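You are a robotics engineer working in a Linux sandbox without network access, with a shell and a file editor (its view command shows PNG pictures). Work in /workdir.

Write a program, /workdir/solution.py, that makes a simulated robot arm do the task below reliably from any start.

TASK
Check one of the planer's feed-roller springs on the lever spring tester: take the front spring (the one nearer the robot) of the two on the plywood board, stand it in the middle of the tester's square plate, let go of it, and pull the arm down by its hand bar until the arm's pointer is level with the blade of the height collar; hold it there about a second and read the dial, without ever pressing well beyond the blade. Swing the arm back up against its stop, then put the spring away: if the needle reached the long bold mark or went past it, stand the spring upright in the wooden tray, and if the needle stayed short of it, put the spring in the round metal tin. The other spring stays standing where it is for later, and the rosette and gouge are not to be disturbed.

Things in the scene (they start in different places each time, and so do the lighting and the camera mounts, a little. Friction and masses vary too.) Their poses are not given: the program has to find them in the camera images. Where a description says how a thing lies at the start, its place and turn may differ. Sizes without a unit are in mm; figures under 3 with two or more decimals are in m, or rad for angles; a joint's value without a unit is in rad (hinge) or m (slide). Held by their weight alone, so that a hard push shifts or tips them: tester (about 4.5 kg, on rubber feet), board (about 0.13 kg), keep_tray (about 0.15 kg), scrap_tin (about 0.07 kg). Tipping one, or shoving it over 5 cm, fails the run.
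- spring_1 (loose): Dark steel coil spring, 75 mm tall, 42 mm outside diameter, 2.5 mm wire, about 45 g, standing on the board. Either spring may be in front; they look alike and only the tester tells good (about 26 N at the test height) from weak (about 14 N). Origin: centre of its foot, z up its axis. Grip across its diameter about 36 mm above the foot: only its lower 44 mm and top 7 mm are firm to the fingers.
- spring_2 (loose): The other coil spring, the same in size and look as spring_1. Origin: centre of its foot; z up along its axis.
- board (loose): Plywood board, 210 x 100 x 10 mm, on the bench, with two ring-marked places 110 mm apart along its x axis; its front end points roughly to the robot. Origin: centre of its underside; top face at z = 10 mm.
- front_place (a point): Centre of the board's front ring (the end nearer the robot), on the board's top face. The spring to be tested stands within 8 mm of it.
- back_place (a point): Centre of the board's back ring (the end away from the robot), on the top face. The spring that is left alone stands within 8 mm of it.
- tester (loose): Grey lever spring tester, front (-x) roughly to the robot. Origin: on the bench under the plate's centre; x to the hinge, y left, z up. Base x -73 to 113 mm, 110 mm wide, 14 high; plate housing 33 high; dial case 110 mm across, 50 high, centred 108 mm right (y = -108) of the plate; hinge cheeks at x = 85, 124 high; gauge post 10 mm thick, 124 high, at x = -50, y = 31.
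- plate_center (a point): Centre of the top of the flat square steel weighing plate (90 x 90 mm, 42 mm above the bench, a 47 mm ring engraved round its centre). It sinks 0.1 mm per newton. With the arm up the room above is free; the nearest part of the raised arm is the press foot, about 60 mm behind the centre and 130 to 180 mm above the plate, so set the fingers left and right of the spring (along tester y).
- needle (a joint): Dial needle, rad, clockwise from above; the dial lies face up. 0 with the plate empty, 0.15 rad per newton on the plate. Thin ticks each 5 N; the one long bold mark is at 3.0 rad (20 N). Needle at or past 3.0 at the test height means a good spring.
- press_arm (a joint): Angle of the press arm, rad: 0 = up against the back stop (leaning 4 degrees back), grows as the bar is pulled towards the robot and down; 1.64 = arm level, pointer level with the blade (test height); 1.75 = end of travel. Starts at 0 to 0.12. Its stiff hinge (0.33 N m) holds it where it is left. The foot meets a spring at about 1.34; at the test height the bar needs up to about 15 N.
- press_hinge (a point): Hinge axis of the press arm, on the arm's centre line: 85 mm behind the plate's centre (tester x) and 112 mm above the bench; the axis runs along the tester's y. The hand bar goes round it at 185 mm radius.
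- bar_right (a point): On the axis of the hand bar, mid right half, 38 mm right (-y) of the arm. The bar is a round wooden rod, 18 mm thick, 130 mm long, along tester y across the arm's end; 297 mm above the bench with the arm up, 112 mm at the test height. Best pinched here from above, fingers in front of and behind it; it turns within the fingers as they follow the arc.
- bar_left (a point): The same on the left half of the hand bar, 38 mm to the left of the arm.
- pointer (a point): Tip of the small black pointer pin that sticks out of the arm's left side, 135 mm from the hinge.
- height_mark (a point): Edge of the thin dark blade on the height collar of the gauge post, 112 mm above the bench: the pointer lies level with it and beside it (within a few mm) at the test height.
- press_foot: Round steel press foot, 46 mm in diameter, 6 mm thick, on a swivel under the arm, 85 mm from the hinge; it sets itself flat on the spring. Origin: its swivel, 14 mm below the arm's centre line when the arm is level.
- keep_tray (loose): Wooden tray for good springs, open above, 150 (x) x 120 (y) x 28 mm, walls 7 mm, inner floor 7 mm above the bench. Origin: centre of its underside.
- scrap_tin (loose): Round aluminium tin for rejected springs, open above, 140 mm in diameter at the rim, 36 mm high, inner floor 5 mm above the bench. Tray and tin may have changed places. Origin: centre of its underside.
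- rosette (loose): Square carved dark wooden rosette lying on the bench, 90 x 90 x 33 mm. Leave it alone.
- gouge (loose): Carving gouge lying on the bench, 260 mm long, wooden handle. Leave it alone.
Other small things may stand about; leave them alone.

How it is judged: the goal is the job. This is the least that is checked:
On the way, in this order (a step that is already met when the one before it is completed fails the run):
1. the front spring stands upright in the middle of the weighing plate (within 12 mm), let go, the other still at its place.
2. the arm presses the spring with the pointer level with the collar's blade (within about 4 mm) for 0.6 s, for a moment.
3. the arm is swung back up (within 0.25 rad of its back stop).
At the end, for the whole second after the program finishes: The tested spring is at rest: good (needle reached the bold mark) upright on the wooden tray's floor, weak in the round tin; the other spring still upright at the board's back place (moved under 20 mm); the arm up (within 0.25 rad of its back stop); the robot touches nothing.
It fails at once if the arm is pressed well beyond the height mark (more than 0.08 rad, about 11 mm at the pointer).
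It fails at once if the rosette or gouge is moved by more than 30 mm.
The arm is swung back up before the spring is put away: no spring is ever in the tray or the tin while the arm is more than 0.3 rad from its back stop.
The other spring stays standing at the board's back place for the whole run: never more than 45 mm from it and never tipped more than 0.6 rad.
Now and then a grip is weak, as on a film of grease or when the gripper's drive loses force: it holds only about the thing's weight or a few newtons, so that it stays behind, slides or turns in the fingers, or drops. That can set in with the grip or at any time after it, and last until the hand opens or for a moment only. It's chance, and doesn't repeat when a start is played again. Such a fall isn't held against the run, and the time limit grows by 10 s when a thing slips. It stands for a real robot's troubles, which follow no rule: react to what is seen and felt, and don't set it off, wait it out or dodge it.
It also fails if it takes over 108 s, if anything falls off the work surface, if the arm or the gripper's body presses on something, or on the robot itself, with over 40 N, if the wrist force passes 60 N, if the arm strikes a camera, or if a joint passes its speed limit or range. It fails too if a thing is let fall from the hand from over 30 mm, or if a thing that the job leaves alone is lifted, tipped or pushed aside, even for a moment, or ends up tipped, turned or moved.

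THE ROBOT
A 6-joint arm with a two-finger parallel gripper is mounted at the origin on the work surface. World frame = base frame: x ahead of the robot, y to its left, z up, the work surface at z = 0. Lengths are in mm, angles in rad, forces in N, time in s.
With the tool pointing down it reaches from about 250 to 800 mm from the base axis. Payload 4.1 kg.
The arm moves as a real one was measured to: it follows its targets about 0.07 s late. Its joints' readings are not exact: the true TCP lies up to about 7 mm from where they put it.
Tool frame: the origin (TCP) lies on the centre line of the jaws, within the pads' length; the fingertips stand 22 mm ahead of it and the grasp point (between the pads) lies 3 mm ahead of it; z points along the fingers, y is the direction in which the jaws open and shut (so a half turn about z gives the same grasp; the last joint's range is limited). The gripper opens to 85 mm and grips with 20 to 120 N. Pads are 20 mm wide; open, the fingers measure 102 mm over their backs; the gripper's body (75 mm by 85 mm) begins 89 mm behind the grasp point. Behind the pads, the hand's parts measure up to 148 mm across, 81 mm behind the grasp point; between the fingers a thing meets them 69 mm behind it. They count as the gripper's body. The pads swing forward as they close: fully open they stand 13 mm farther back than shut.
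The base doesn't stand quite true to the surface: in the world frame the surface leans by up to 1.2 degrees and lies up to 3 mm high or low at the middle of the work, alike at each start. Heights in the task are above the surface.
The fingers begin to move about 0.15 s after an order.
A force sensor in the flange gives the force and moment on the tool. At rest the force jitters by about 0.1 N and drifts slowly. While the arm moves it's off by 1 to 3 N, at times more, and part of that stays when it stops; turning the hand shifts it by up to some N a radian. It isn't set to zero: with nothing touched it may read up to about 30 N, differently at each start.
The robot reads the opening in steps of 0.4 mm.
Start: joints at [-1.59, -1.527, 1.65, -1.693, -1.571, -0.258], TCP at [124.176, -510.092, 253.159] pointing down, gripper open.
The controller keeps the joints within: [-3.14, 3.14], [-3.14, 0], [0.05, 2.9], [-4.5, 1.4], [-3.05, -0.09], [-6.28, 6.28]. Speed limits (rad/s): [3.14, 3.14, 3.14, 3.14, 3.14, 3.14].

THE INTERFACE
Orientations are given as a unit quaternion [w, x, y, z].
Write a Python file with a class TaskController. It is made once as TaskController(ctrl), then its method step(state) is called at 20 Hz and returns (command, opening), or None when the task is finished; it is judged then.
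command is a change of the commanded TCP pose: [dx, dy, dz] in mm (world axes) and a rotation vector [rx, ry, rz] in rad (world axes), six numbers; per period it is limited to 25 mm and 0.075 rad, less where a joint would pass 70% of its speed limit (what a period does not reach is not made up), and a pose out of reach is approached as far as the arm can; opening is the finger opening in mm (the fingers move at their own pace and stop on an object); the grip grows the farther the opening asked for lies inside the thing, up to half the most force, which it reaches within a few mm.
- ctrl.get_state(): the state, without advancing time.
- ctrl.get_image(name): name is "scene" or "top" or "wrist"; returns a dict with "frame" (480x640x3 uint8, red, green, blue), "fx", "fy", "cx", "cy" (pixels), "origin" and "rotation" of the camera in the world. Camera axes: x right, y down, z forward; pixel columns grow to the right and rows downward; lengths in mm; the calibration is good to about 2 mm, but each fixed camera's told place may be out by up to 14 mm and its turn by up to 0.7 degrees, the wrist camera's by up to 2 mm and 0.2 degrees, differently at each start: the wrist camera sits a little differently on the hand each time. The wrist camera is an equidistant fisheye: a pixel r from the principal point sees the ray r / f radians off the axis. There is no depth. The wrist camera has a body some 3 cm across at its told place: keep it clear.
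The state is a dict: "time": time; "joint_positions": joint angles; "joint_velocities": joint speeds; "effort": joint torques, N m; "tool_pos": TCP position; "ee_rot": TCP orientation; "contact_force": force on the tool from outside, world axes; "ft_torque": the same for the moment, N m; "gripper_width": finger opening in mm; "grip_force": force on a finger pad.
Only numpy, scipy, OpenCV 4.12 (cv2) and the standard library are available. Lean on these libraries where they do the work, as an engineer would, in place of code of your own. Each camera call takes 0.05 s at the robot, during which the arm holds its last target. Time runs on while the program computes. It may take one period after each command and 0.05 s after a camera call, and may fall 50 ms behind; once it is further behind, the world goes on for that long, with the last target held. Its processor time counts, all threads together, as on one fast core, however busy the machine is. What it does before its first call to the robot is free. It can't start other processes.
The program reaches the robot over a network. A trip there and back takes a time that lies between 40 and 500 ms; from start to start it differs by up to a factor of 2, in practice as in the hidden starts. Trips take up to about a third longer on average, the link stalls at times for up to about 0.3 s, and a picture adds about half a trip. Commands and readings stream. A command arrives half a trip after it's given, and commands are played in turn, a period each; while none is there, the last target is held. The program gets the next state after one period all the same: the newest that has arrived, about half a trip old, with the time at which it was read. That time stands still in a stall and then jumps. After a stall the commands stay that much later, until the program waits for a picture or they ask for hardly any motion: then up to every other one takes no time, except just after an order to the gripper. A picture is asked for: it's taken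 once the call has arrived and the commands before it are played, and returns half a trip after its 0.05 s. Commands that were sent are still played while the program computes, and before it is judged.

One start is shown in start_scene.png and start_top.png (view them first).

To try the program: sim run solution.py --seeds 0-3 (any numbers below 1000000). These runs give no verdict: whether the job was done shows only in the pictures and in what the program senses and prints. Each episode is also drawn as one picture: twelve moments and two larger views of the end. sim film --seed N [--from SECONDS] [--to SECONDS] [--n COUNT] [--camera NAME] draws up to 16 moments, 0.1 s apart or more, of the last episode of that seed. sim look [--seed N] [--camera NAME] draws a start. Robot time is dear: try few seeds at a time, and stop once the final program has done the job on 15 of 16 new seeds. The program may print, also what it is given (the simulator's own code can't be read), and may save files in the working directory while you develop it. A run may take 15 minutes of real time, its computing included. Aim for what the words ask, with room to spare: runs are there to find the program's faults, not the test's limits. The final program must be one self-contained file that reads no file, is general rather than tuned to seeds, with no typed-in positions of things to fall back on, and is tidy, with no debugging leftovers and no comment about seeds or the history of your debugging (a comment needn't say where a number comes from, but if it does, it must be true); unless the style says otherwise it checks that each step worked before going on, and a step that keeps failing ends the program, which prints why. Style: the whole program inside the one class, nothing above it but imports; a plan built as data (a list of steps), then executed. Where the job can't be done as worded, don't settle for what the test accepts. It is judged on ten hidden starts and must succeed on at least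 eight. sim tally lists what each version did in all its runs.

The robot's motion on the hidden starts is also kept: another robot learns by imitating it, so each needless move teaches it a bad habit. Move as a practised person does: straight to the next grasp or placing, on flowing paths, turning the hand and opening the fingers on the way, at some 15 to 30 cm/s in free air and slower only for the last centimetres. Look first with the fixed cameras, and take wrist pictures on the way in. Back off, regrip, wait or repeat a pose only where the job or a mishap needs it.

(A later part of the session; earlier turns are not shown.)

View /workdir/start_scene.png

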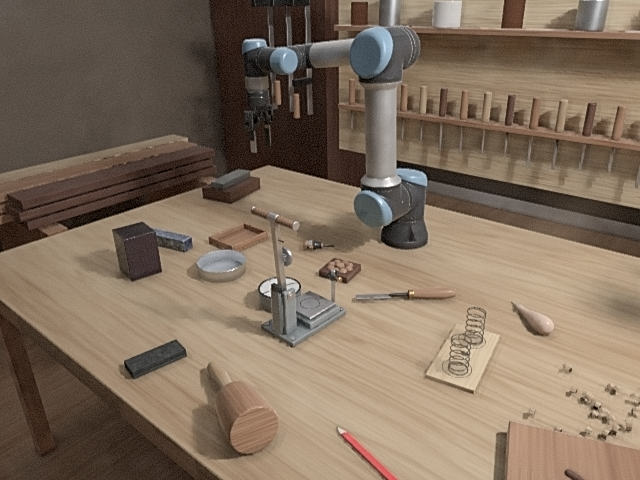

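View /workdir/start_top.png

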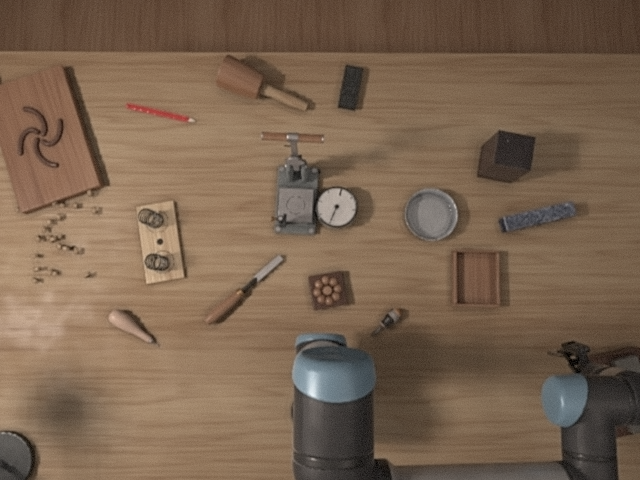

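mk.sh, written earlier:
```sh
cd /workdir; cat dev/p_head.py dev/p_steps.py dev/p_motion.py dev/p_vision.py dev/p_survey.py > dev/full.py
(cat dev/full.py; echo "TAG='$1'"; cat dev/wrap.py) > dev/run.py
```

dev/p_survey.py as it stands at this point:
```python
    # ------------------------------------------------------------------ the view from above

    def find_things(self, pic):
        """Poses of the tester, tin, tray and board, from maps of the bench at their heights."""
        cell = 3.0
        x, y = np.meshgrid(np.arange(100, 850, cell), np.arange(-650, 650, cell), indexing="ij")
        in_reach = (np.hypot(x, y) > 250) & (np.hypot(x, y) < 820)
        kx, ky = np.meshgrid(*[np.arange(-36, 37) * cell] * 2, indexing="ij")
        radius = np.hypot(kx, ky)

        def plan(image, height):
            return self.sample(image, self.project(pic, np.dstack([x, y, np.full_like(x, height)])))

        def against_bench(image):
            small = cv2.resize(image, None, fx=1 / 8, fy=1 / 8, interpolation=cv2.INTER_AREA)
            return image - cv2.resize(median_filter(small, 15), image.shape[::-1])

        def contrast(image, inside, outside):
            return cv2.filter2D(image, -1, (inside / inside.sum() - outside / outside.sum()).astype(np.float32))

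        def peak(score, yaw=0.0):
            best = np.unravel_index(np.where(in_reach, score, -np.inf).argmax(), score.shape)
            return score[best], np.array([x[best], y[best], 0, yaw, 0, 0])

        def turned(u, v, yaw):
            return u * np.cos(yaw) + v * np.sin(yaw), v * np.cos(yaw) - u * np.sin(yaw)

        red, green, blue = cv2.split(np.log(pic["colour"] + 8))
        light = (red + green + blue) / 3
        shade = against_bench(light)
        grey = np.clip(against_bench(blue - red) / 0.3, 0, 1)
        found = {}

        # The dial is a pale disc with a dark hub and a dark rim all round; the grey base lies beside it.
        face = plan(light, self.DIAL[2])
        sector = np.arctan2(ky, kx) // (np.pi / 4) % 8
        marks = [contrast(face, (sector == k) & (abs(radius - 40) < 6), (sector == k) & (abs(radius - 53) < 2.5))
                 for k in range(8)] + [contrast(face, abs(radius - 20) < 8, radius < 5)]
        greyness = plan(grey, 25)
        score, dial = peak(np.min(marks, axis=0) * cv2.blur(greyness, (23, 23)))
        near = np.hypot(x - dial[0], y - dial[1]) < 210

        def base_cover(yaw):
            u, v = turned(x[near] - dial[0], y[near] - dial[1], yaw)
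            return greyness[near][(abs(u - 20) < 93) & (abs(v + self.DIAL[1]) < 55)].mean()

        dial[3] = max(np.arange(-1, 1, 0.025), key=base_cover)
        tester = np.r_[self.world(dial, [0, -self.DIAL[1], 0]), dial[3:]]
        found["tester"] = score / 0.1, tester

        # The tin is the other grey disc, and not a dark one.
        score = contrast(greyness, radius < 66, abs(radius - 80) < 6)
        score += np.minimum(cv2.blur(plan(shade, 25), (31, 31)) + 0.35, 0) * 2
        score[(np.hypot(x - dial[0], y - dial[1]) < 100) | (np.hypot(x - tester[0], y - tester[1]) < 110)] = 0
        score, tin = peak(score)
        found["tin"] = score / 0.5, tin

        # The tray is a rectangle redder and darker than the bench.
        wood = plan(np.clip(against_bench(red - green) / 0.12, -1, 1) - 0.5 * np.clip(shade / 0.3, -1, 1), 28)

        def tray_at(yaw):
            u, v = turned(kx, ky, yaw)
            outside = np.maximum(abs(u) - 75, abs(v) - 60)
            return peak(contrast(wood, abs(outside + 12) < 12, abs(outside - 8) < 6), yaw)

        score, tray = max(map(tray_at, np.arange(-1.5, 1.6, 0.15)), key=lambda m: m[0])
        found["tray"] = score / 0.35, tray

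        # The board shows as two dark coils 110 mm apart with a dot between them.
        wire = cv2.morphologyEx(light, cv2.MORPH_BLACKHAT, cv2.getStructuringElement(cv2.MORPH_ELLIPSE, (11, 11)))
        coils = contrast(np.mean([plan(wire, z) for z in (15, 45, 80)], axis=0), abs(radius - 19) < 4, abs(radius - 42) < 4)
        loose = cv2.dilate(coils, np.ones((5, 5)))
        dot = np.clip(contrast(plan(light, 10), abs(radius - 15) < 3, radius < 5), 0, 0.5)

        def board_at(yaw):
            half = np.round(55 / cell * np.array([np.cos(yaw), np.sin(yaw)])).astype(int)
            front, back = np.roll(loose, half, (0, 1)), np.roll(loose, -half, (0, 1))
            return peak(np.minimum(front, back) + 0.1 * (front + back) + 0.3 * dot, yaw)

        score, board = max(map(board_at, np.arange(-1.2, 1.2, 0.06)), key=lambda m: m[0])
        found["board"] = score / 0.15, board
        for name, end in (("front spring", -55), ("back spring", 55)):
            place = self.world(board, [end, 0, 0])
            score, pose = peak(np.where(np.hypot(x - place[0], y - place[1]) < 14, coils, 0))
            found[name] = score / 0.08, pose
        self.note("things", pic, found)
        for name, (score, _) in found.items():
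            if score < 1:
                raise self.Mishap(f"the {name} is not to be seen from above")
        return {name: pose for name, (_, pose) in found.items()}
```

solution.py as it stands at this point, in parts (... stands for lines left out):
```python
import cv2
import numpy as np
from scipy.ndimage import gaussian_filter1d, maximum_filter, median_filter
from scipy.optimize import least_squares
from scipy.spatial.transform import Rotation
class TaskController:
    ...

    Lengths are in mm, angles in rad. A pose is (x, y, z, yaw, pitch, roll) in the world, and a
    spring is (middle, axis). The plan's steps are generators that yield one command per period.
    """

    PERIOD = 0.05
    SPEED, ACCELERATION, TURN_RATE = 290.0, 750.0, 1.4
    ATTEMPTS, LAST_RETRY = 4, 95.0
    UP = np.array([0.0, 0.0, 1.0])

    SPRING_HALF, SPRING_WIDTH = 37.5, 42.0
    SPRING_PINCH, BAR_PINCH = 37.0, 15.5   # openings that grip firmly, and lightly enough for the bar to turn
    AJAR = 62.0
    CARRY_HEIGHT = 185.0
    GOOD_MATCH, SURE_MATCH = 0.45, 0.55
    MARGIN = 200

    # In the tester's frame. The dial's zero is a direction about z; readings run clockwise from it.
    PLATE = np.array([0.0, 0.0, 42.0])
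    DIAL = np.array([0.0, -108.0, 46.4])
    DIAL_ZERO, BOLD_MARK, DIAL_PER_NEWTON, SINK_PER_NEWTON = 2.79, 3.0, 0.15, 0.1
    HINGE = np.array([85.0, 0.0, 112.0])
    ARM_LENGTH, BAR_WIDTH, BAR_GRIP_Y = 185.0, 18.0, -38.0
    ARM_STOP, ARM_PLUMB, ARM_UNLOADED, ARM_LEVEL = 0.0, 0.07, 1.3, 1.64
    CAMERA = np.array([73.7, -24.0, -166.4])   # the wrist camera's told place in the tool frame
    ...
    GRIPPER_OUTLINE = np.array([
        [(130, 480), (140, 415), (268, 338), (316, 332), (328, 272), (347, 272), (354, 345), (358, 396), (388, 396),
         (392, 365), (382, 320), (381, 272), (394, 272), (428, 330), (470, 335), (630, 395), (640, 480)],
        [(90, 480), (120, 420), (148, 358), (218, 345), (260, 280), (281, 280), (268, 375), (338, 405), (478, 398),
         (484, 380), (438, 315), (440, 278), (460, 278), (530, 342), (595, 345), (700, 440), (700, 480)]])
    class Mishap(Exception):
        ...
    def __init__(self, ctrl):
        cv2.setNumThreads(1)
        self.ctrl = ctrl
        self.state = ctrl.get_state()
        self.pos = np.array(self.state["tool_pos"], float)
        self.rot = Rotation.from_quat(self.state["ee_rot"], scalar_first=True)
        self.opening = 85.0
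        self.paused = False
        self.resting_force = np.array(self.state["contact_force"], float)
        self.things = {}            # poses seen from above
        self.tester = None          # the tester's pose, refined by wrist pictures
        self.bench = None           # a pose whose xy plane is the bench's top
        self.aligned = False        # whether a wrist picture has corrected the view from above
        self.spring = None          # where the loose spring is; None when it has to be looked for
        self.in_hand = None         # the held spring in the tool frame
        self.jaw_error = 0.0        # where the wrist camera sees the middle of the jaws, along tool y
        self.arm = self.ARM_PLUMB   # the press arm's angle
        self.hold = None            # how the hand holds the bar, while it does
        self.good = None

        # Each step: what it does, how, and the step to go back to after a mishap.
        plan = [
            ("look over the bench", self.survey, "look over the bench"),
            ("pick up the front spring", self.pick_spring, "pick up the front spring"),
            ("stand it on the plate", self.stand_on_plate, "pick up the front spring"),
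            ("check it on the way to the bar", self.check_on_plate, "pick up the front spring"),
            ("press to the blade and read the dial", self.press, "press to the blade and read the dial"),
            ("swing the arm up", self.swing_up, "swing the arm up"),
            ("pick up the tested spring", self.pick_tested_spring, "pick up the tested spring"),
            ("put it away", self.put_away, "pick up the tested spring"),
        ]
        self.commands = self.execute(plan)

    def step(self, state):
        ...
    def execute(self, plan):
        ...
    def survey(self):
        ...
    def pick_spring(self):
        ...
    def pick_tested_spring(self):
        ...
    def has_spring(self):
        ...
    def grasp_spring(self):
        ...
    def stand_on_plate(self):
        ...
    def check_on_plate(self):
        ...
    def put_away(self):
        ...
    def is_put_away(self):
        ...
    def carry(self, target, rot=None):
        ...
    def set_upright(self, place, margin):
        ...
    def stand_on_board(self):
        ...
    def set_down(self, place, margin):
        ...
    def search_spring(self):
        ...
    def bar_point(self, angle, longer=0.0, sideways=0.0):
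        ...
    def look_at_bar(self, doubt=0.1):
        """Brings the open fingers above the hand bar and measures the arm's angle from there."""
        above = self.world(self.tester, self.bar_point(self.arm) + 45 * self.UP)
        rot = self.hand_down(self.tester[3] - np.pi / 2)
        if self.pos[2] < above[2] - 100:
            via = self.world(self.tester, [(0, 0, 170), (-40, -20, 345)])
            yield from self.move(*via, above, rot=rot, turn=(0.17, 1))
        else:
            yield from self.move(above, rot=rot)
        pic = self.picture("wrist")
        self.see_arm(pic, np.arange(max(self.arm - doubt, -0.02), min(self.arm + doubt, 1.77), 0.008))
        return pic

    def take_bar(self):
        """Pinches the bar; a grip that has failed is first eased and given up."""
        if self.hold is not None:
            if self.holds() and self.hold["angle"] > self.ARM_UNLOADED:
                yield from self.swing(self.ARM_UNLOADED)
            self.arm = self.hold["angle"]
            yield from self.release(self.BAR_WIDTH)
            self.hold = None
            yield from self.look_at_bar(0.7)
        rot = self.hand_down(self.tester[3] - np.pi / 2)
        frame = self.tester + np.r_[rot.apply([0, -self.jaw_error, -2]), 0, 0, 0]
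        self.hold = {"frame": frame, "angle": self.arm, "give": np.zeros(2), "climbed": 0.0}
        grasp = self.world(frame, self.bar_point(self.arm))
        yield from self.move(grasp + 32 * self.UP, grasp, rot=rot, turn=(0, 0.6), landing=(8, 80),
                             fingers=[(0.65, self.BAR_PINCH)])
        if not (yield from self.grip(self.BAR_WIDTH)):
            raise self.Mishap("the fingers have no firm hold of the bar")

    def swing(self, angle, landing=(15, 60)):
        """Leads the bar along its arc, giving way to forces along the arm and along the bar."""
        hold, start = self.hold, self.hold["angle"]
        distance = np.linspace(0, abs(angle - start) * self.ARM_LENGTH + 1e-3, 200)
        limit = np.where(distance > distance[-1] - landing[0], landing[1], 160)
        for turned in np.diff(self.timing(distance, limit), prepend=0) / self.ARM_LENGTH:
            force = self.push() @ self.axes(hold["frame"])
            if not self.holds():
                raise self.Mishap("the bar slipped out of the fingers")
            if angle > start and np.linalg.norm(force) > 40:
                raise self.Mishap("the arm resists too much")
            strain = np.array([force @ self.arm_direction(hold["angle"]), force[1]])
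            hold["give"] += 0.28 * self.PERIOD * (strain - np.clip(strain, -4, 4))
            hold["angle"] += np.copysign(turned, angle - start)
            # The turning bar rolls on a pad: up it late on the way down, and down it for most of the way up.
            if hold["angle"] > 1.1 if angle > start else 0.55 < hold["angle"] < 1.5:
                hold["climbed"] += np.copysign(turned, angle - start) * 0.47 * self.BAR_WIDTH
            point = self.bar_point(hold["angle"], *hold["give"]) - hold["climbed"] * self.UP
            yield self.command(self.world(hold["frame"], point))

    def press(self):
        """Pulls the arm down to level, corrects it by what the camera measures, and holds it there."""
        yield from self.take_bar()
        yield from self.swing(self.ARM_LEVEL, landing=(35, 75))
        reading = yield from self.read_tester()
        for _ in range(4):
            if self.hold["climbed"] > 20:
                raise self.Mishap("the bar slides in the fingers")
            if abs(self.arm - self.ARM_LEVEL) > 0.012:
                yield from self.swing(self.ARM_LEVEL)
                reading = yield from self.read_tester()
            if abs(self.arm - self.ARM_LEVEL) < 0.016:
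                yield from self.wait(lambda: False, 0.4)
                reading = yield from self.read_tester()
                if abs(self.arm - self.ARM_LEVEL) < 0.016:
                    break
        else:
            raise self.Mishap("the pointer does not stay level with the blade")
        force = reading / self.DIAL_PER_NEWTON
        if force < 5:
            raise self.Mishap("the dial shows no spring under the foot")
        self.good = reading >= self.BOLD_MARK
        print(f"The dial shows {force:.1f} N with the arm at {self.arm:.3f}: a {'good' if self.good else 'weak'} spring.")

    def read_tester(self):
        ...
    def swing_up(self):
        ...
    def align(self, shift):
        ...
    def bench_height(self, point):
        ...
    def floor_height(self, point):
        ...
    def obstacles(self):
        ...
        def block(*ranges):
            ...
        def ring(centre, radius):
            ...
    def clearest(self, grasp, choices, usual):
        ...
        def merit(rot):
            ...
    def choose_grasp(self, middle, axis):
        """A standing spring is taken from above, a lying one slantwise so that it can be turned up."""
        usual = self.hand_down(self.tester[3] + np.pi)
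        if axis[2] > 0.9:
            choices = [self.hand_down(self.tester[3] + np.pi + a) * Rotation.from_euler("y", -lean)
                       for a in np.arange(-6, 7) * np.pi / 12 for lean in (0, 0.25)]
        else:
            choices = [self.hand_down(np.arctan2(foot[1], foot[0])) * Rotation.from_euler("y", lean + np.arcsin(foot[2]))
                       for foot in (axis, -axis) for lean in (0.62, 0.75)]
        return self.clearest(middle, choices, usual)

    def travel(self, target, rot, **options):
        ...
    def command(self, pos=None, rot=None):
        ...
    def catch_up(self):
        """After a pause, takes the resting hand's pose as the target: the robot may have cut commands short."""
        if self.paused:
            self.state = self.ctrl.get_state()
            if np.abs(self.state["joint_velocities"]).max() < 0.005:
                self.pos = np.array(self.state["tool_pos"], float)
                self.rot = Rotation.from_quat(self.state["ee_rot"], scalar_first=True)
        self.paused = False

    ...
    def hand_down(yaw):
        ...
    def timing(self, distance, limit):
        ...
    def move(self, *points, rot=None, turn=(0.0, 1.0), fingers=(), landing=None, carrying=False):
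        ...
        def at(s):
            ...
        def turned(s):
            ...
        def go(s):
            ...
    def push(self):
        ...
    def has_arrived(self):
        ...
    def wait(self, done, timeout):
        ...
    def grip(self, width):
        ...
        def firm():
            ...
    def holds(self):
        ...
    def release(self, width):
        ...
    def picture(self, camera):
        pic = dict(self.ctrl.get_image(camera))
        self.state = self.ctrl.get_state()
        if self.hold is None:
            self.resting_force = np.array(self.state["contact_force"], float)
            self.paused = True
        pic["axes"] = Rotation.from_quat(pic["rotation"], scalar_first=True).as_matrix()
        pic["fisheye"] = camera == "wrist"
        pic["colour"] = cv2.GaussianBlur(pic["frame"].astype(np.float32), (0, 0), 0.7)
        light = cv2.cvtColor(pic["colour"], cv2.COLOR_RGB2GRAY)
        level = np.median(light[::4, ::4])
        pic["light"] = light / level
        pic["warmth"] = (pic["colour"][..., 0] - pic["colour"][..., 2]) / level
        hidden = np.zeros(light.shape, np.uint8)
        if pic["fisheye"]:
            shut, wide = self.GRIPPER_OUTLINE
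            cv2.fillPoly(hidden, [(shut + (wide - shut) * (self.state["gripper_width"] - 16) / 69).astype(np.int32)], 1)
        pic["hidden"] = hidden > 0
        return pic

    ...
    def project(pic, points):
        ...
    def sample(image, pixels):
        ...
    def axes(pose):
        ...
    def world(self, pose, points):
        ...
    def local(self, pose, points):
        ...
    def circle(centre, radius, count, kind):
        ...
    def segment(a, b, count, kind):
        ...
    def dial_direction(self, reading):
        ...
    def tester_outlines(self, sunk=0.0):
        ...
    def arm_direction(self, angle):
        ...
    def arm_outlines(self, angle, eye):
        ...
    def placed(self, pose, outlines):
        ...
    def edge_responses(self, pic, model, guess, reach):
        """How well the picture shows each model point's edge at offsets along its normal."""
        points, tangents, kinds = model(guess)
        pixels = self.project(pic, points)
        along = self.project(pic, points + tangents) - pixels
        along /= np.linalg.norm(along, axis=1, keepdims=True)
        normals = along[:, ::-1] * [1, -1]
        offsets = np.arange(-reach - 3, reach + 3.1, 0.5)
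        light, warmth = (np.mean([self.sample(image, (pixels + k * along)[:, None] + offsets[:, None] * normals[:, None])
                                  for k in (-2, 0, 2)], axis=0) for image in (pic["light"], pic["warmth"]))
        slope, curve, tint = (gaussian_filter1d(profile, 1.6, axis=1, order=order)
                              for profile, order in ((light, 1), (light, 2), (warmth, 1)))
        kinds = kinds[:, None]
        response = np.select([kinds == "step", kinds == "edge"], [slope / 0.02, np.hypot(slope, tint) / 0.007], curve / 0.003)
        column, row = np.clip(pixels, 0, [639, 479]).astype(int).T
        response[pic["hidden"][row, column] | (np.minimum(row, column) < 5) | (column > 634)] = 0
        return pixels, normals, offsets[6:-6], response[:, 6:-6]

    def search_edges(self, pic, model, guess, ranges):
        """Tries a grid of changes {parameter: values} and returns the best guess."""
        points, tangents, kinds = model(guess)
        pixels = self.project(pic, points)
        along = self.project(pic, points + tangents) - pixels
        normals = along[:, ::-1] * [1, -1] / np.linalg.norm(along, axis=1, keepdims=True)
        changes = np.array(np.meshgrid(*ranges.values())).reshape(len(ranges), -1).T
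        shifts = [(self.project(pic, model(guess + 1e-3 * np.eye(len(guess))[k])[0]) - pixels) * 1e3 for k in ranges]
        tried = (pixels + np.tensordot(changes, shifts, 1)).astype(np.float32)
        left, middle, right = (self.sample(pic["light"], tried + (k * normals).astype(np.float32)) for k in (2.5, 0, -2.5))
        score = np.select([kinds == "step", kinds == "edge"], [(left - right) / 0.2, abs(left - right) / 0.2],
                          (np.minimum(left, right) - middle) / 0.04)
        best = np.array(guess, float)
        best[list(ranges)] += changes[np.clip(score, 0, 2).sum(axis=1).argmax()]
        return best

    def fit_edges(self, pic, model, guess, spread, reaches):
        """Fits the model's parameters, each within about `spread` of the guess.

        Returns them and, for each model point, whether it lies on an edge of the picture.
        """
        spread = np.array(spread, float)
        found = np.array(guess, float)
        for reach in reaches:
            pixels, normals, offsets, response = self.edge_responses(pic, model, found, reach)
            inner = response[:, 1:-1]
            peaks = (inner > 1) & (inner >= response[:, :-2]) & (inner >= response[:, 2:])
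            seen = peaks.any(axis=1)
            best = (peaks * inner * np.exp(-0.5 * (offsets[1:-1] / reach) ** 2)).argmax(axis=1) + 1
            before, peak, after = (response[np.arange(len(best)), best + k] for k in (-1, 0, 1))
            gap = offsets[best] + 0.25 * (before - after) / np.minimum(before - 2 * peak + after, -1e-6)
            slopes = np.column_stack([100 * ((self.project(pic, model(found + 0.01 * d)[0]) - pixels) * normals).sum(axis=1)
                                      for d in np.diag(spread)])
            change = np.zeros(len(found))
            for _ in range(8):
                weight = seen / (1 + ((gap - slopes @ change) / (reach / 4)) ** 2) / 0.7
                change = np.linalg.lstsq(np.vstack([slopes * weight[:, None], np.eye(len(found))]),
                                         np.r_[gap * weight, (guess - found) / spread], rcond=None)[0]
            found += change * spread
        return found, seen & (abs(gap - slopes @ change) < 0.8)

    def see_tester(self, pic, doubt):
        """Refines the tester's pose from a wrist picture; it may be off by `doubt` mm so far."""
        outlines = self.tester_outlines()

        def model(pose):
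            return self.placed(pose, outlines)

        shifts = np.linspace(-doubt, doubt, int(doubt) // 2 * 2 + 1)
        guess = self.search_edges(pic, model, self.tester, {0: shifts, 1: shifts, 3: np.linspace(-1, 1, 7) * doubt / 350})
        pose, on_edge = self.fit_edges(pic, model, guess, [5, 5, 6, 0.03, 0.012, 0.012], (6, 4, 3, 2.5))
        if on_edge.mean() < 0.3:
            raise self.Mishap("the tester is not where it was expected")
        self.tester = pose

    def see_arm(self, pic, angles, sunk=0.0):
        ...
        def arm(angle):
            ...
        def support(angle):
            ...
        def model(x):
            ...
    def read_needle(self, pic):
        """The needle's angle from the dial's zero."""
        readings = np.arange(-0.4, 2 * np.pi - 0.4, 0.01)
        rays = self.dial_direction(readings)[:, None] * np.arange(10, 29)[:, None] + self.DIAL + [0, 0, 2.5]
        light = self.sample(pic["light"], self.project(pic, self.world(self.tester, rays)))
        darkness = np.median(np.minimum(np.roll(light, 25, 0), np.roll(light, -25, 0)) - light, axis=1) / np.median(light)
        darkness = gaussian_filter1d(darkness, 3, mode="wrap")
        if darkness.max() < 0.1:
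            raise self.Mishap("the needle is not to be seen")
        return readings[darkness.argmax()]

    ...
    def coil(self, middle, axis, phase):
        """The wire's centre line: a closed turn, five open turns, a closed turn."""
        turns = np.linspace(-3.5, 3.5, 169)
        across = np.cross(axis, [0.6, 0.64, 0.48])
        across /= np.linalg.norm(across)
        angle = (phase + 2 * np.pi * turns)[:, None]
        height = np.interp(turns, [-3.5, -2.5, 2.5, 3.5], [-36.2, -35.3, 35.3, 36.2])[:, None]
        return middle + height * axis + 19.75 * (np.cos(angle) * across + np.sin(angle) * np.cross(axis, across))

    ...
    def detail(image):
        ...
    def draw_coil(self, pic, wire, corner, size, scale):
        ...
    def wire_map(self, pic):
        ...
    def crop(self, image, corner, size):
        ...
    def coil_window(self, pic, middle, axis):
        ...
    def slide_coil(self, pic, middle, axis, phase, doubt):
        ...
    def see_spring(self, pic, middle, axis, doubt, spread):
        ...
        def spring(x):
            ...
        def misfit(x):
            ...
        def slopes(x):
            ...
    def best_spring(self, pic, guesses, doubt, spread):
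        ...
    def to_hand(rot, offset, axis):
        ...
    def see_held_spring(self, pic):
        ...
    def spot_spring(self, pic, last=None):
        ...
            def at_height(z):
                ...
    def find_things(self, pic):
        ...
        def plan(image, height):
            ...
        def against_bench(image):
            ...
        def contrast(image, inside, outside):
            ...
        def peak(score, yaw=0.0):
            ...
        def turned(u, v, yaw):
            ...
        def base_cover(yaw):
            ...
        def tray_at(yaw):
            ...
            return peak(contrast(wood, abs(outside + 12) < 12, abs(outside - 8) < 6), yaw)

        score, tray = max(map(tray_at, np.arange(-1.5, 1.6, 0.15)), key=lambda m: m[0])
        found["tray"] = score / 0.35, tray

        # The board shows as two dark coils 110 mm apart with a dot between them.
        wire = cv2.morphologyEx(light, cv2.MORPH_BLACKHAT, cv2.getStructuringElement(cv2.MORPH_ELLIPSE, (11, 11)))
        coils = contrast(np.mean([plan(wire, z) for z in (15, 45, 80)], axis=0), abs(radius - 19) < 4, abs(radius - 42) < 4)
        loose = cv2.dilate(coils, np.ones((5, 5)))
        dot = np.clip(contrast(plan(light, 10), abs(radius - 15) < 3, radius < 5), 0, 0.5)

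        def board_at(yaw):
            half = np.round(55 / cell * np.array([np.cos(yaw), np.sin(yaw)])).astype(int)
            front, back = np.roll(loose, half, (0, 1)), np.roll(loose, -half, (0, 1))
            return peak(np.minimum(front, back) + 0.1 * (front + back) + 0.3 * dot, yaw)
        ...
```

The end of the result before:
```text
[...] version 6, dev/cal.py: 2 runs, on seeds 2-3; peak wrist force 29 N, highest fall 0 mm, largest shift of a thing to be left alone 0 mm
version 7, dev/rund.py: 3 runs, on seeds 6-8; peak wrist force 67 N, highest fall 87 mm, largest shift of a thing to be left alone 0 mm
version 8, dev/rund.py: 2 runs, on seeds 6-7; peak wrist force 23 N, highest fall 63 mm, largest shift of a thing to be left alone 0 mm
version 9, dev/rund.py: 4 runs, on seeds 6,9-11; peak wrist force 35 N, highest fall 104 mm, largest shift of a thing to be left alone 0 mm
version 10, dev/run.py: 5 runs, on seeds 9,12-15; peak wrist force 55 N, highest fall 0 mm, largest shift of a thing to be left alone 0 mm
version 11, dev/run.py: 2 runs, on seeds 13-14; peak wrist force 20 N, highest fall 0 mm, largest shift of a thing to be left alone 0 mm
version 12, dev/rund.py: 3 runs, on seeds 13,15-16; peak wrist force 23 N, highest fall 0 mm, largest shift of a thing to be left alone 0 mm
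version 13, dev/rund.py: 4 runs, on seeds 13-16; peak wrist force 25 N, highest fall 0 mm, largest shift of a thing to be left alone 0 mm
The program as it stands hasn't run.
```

```bash
cd /workdir; cat > dev/tidy.py <<'E'
def sub(f, pairs):
    s=open(f).read()
    for a,b in pairs:
        assert s.count(a)==1,(f,a)
        s=s.replace(a,b)
    open(f,'w').write(s)
sub('dev/p_head.py',[
("    ATTEMPTS, LAST_RETRY = 4, 95.0\n","    ATTEMPTS, LAST_RETRY = 4, 95.0         # tries per step, and the time after which none is begun again\n"),
("    AJAR = 62.0\n","    AJAR = 62.0                            # an opening that clears the spring and the bar\n"),
("    GOOD_MATCH, SURE_MATCH = 0.45, 0.55\n","    GOOD_MATCH, SURE_MATCH = 0.45, 0.55    # correlation of a drawn coil: where one is expected, and anywhere\n"),
("    MARGIN = 200\n","    MARGIN = 200                           # pixels of padding, for coils partly out of the picture\n"),
("        self.paused = False\n","        self.paused = False         # whether the free hand has stood still for a picture since its last move\n"),
("# where the loose spring is; None when it has to be looked for","# where the spring stands or lies; None while it is held or lost"),
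])
sub('dev/p_steps.py',[
('''        self.hold = {"frame": frame, "angle": self.arm, "give": np.zeros(2), "climbed": 0.0}
''','''        # `give` is how far the hand has yielded along the arm and the bar, `climbed` the bar's travel up the pads.
        self.hold = {"frame": frame, "angle": self.arm, "give": np.zeros(2), "climbed": 0.0}
'''),
('''            if hold["angle"] > 1.1 if angle > start else 0.55 < hold["angle"] < 1.5:
''','''            low, high = (1.1, np.inf) if angle > start else (0.55, 1.5)
            if low < hold["angle"] < high:
'''),
('''        print(f"The dial shows {force:.1f} N with the arm at {self.arm:.3f}: a {'good' if self.good else 'weak'} spring.")
''','''        verdict = "good" if self.good else "weak"
        print(f"The dial shows {force:.1f} N with the arm at {self.arm:.3f}: a {verdict} spring.")
'''),
('''            choices = [self.hand_down(np.arctan2(foot[1], foot[0])) * Rotation.from_euler("y", lean + np.arcsin(foot[2]))
                       for foot in (axis, -axis) for lean in (0.62, 0.75)]
''','''            choices = [self.hand_down(np.arctan2(y, x)) * Rotation.from_euler("y", lean + np.arcsin(z))
                       for x, y, z in (axis, -axis) for lean in (0.62, 0.75)]
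'''),
('''        if self.pos[2] < above[2] - 100:
''','''        if self.pos[2] < above[2] - 100:   # from the plate: up past the spring, then round the front of the arm
'''),
])
sub('dev/p_vision.py',[
('''            cv2.fillPoly(hidden, [(shut + (wide - shut) * (self.state["gripper_width"] - 16) / 69).astype(np.int32)], 1)
''','''            outline = shut + (wide - shut) * (self.state["gripper_width"] - 16) / 69
            cv2.fillPoly(hidden, [outline.astype(np.int32)], 1)
'''),
('''        light, warmth = (np.mean([self.sample(image, (pixels + k * along)[:, None] + offsets[:, None] * normals[:, None])
                                  for k in (-2, 0, 2)], axis=0) for image in (pic["light"], pic["warmth"]))
''','''        scans = [(pixels + k * along)[:, None] + offsets[:, None] * normals[:, None] for k in (-2, 0, 2)]
        light, warmth = (np.mean([self.sample(image, scan) for scan in scans], axis=0)
                         for image in (pic["light"], pic["warmth"]))
'''),
('''        response = np.select([kinds == "step", kinds == "edge"], [slope / 0.02, np.hypot(slope, tint) / 0.007], curve / 0.003)
''','''        response = np.select([kinds == "step", kinds == "edge"], [slope / 0.02, np.hypot(slope, tint) / 0.007],
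                             curve / 0.003)
'''),
('''        left, middle, right = (self.sample(pic["light"], tried + (k * normals).astype(np.float32)) for k in (2.5, 0, -2.5))
''','''        left, middle, right = (self.sample(pic["light"], tried + (k * normals).astype(np.float32))
                               for k in (2.5, 0, -2.5))
'''),
('''            slopes = np.column_stack([100 * ((self.project(pic, model(found + 0.01 * d)[0]) - pixels) * normals).sum(axis=1)
                                      for d in np.diag(spread)])
''','''            nudged = [self.project(pic, model(found + 0.01 * d)[0]) for d in np.diag(spread)]
            slopes = 100 * ((nudged - pixels) * normals).sum(axis=2).T
'''),
('''        guess = self.search_edges(pic, model, self.tester, {0: shifts, 1: shifts, 3: np.linspace(-1, 1, 7) * doubt / 350})
''','''        turns = np.linspace(-1, 1, 7) * doubt / 350
        guess = self.search_edges(pic, model, self.tester, {0: shifts, 1: shifts, 3: turns})
'''),
('''        darkness = np.median(np.minimum(np.roll(light, 25, 0), np.roll(light, -25, 0)) - light, axis=1) / np.median(light)
        darkness = gaussian_filter1d(darkness, 3, mode="wrap")
''','''        beside = np.minimum(np.roll(light, 25, 0), np.roll(light, -25, 0))
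        darkness = gaussian_filter1d(np.median(beside - light, axis=1) / np.median(light), 3, mode="wrap")
'''),
("np.cross(axis, [0.6, 0.64, 0.48])\n","np.cross(axis, [0.6, 0.64, 0.48])   # any direction that no spring points in\n"),
])
sub('dev/p_survey.py',[
('''        coils = contrast(np.mean([plan(wire, z) for z in (15, 45, 80)], axis=0), abs(radius - 19) < 4, abs(radius - 42) < 4)
''','''        wire = np.mean([plan(wire, z) for z in (15, 45, 80)], axis=0)
        coils = contrast(wire, abs(radius - 19) < 4, abs(radius - 42) < 4)
''')])
E
python dev/tidy.py && sh dev/mk.sh f; grep -v "self.note(" dev/full.py > solution.py; awk 'length>120{print FNR": "$0}' solution.py; grep -n -i "note\|seed\|debug" solution.py; python -m pyflakes solution.py 2>&1 | head; sim run solution.py --seeds 100-103
```

```text
seed 100: ran (28.69 s, 0.88 s of it while the program computed)
  peaks (forces smoothed over 0.04 s; joint_speed as a share of its limit): {'wrist_N': 18.61, 'joint_speed': 0.5}
  printed:
    The dial shows 14.9 N with the arm at 1.647: a weak spring.
    Done: the spring is in the tin.
seed 101: ran (30.35 s, 0.97 s of it while the program computed)
  peaks (forces smoothed over 0.04 s; joint_speed as a share of its limit): {'wrist_N': 19.05, 'joint_speed': 0.53}
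  printed:
    The dial shows 14.3 N with the arm at 1.639: a weak spring.
    Done: the spring is in the tin.
seed 102: ran (28.76 s, 0.92 s of it while the program computed)
  peaks (forces smoothed over 0.04 s; joint_speed as a share of its limit): {'wrist_N': 19.79, 'joint_speed': 0.53}
  printed:
    The dial shows 24.3 N with the arm at 1.628: a good spring.
    Done: the spring is in the tray.
seed 103: ran (28.57 s, 0.88 s of it while the program computed)
  peaks (forces smoothed over 0.04 s; joint_speed as a share of its limit): {'wrist_N': 17.51, 'joint_speed': 0.53}
  printed:
    The dial shows 25.1 N with the arm at 1.636: a good spring.
    Done: the spring is in the tray.
seed 100 drawn, picture: /workdir/pics/film_56_100.png
seed 101 drawn, picture: /workdir/pics/film_56_101.png
seed 102 drawn, picture: /workdir/pics/film_56_102.png
seed 103 drawn, picture: /workdir/pics/film_56_103.png
4 run
```

View /workdir/pics/film_56_100.png

View /workdir/pics/film_56_101.png

View /workdir/pics/film_56_102.png

View /workdir/pics/film_56_103.png

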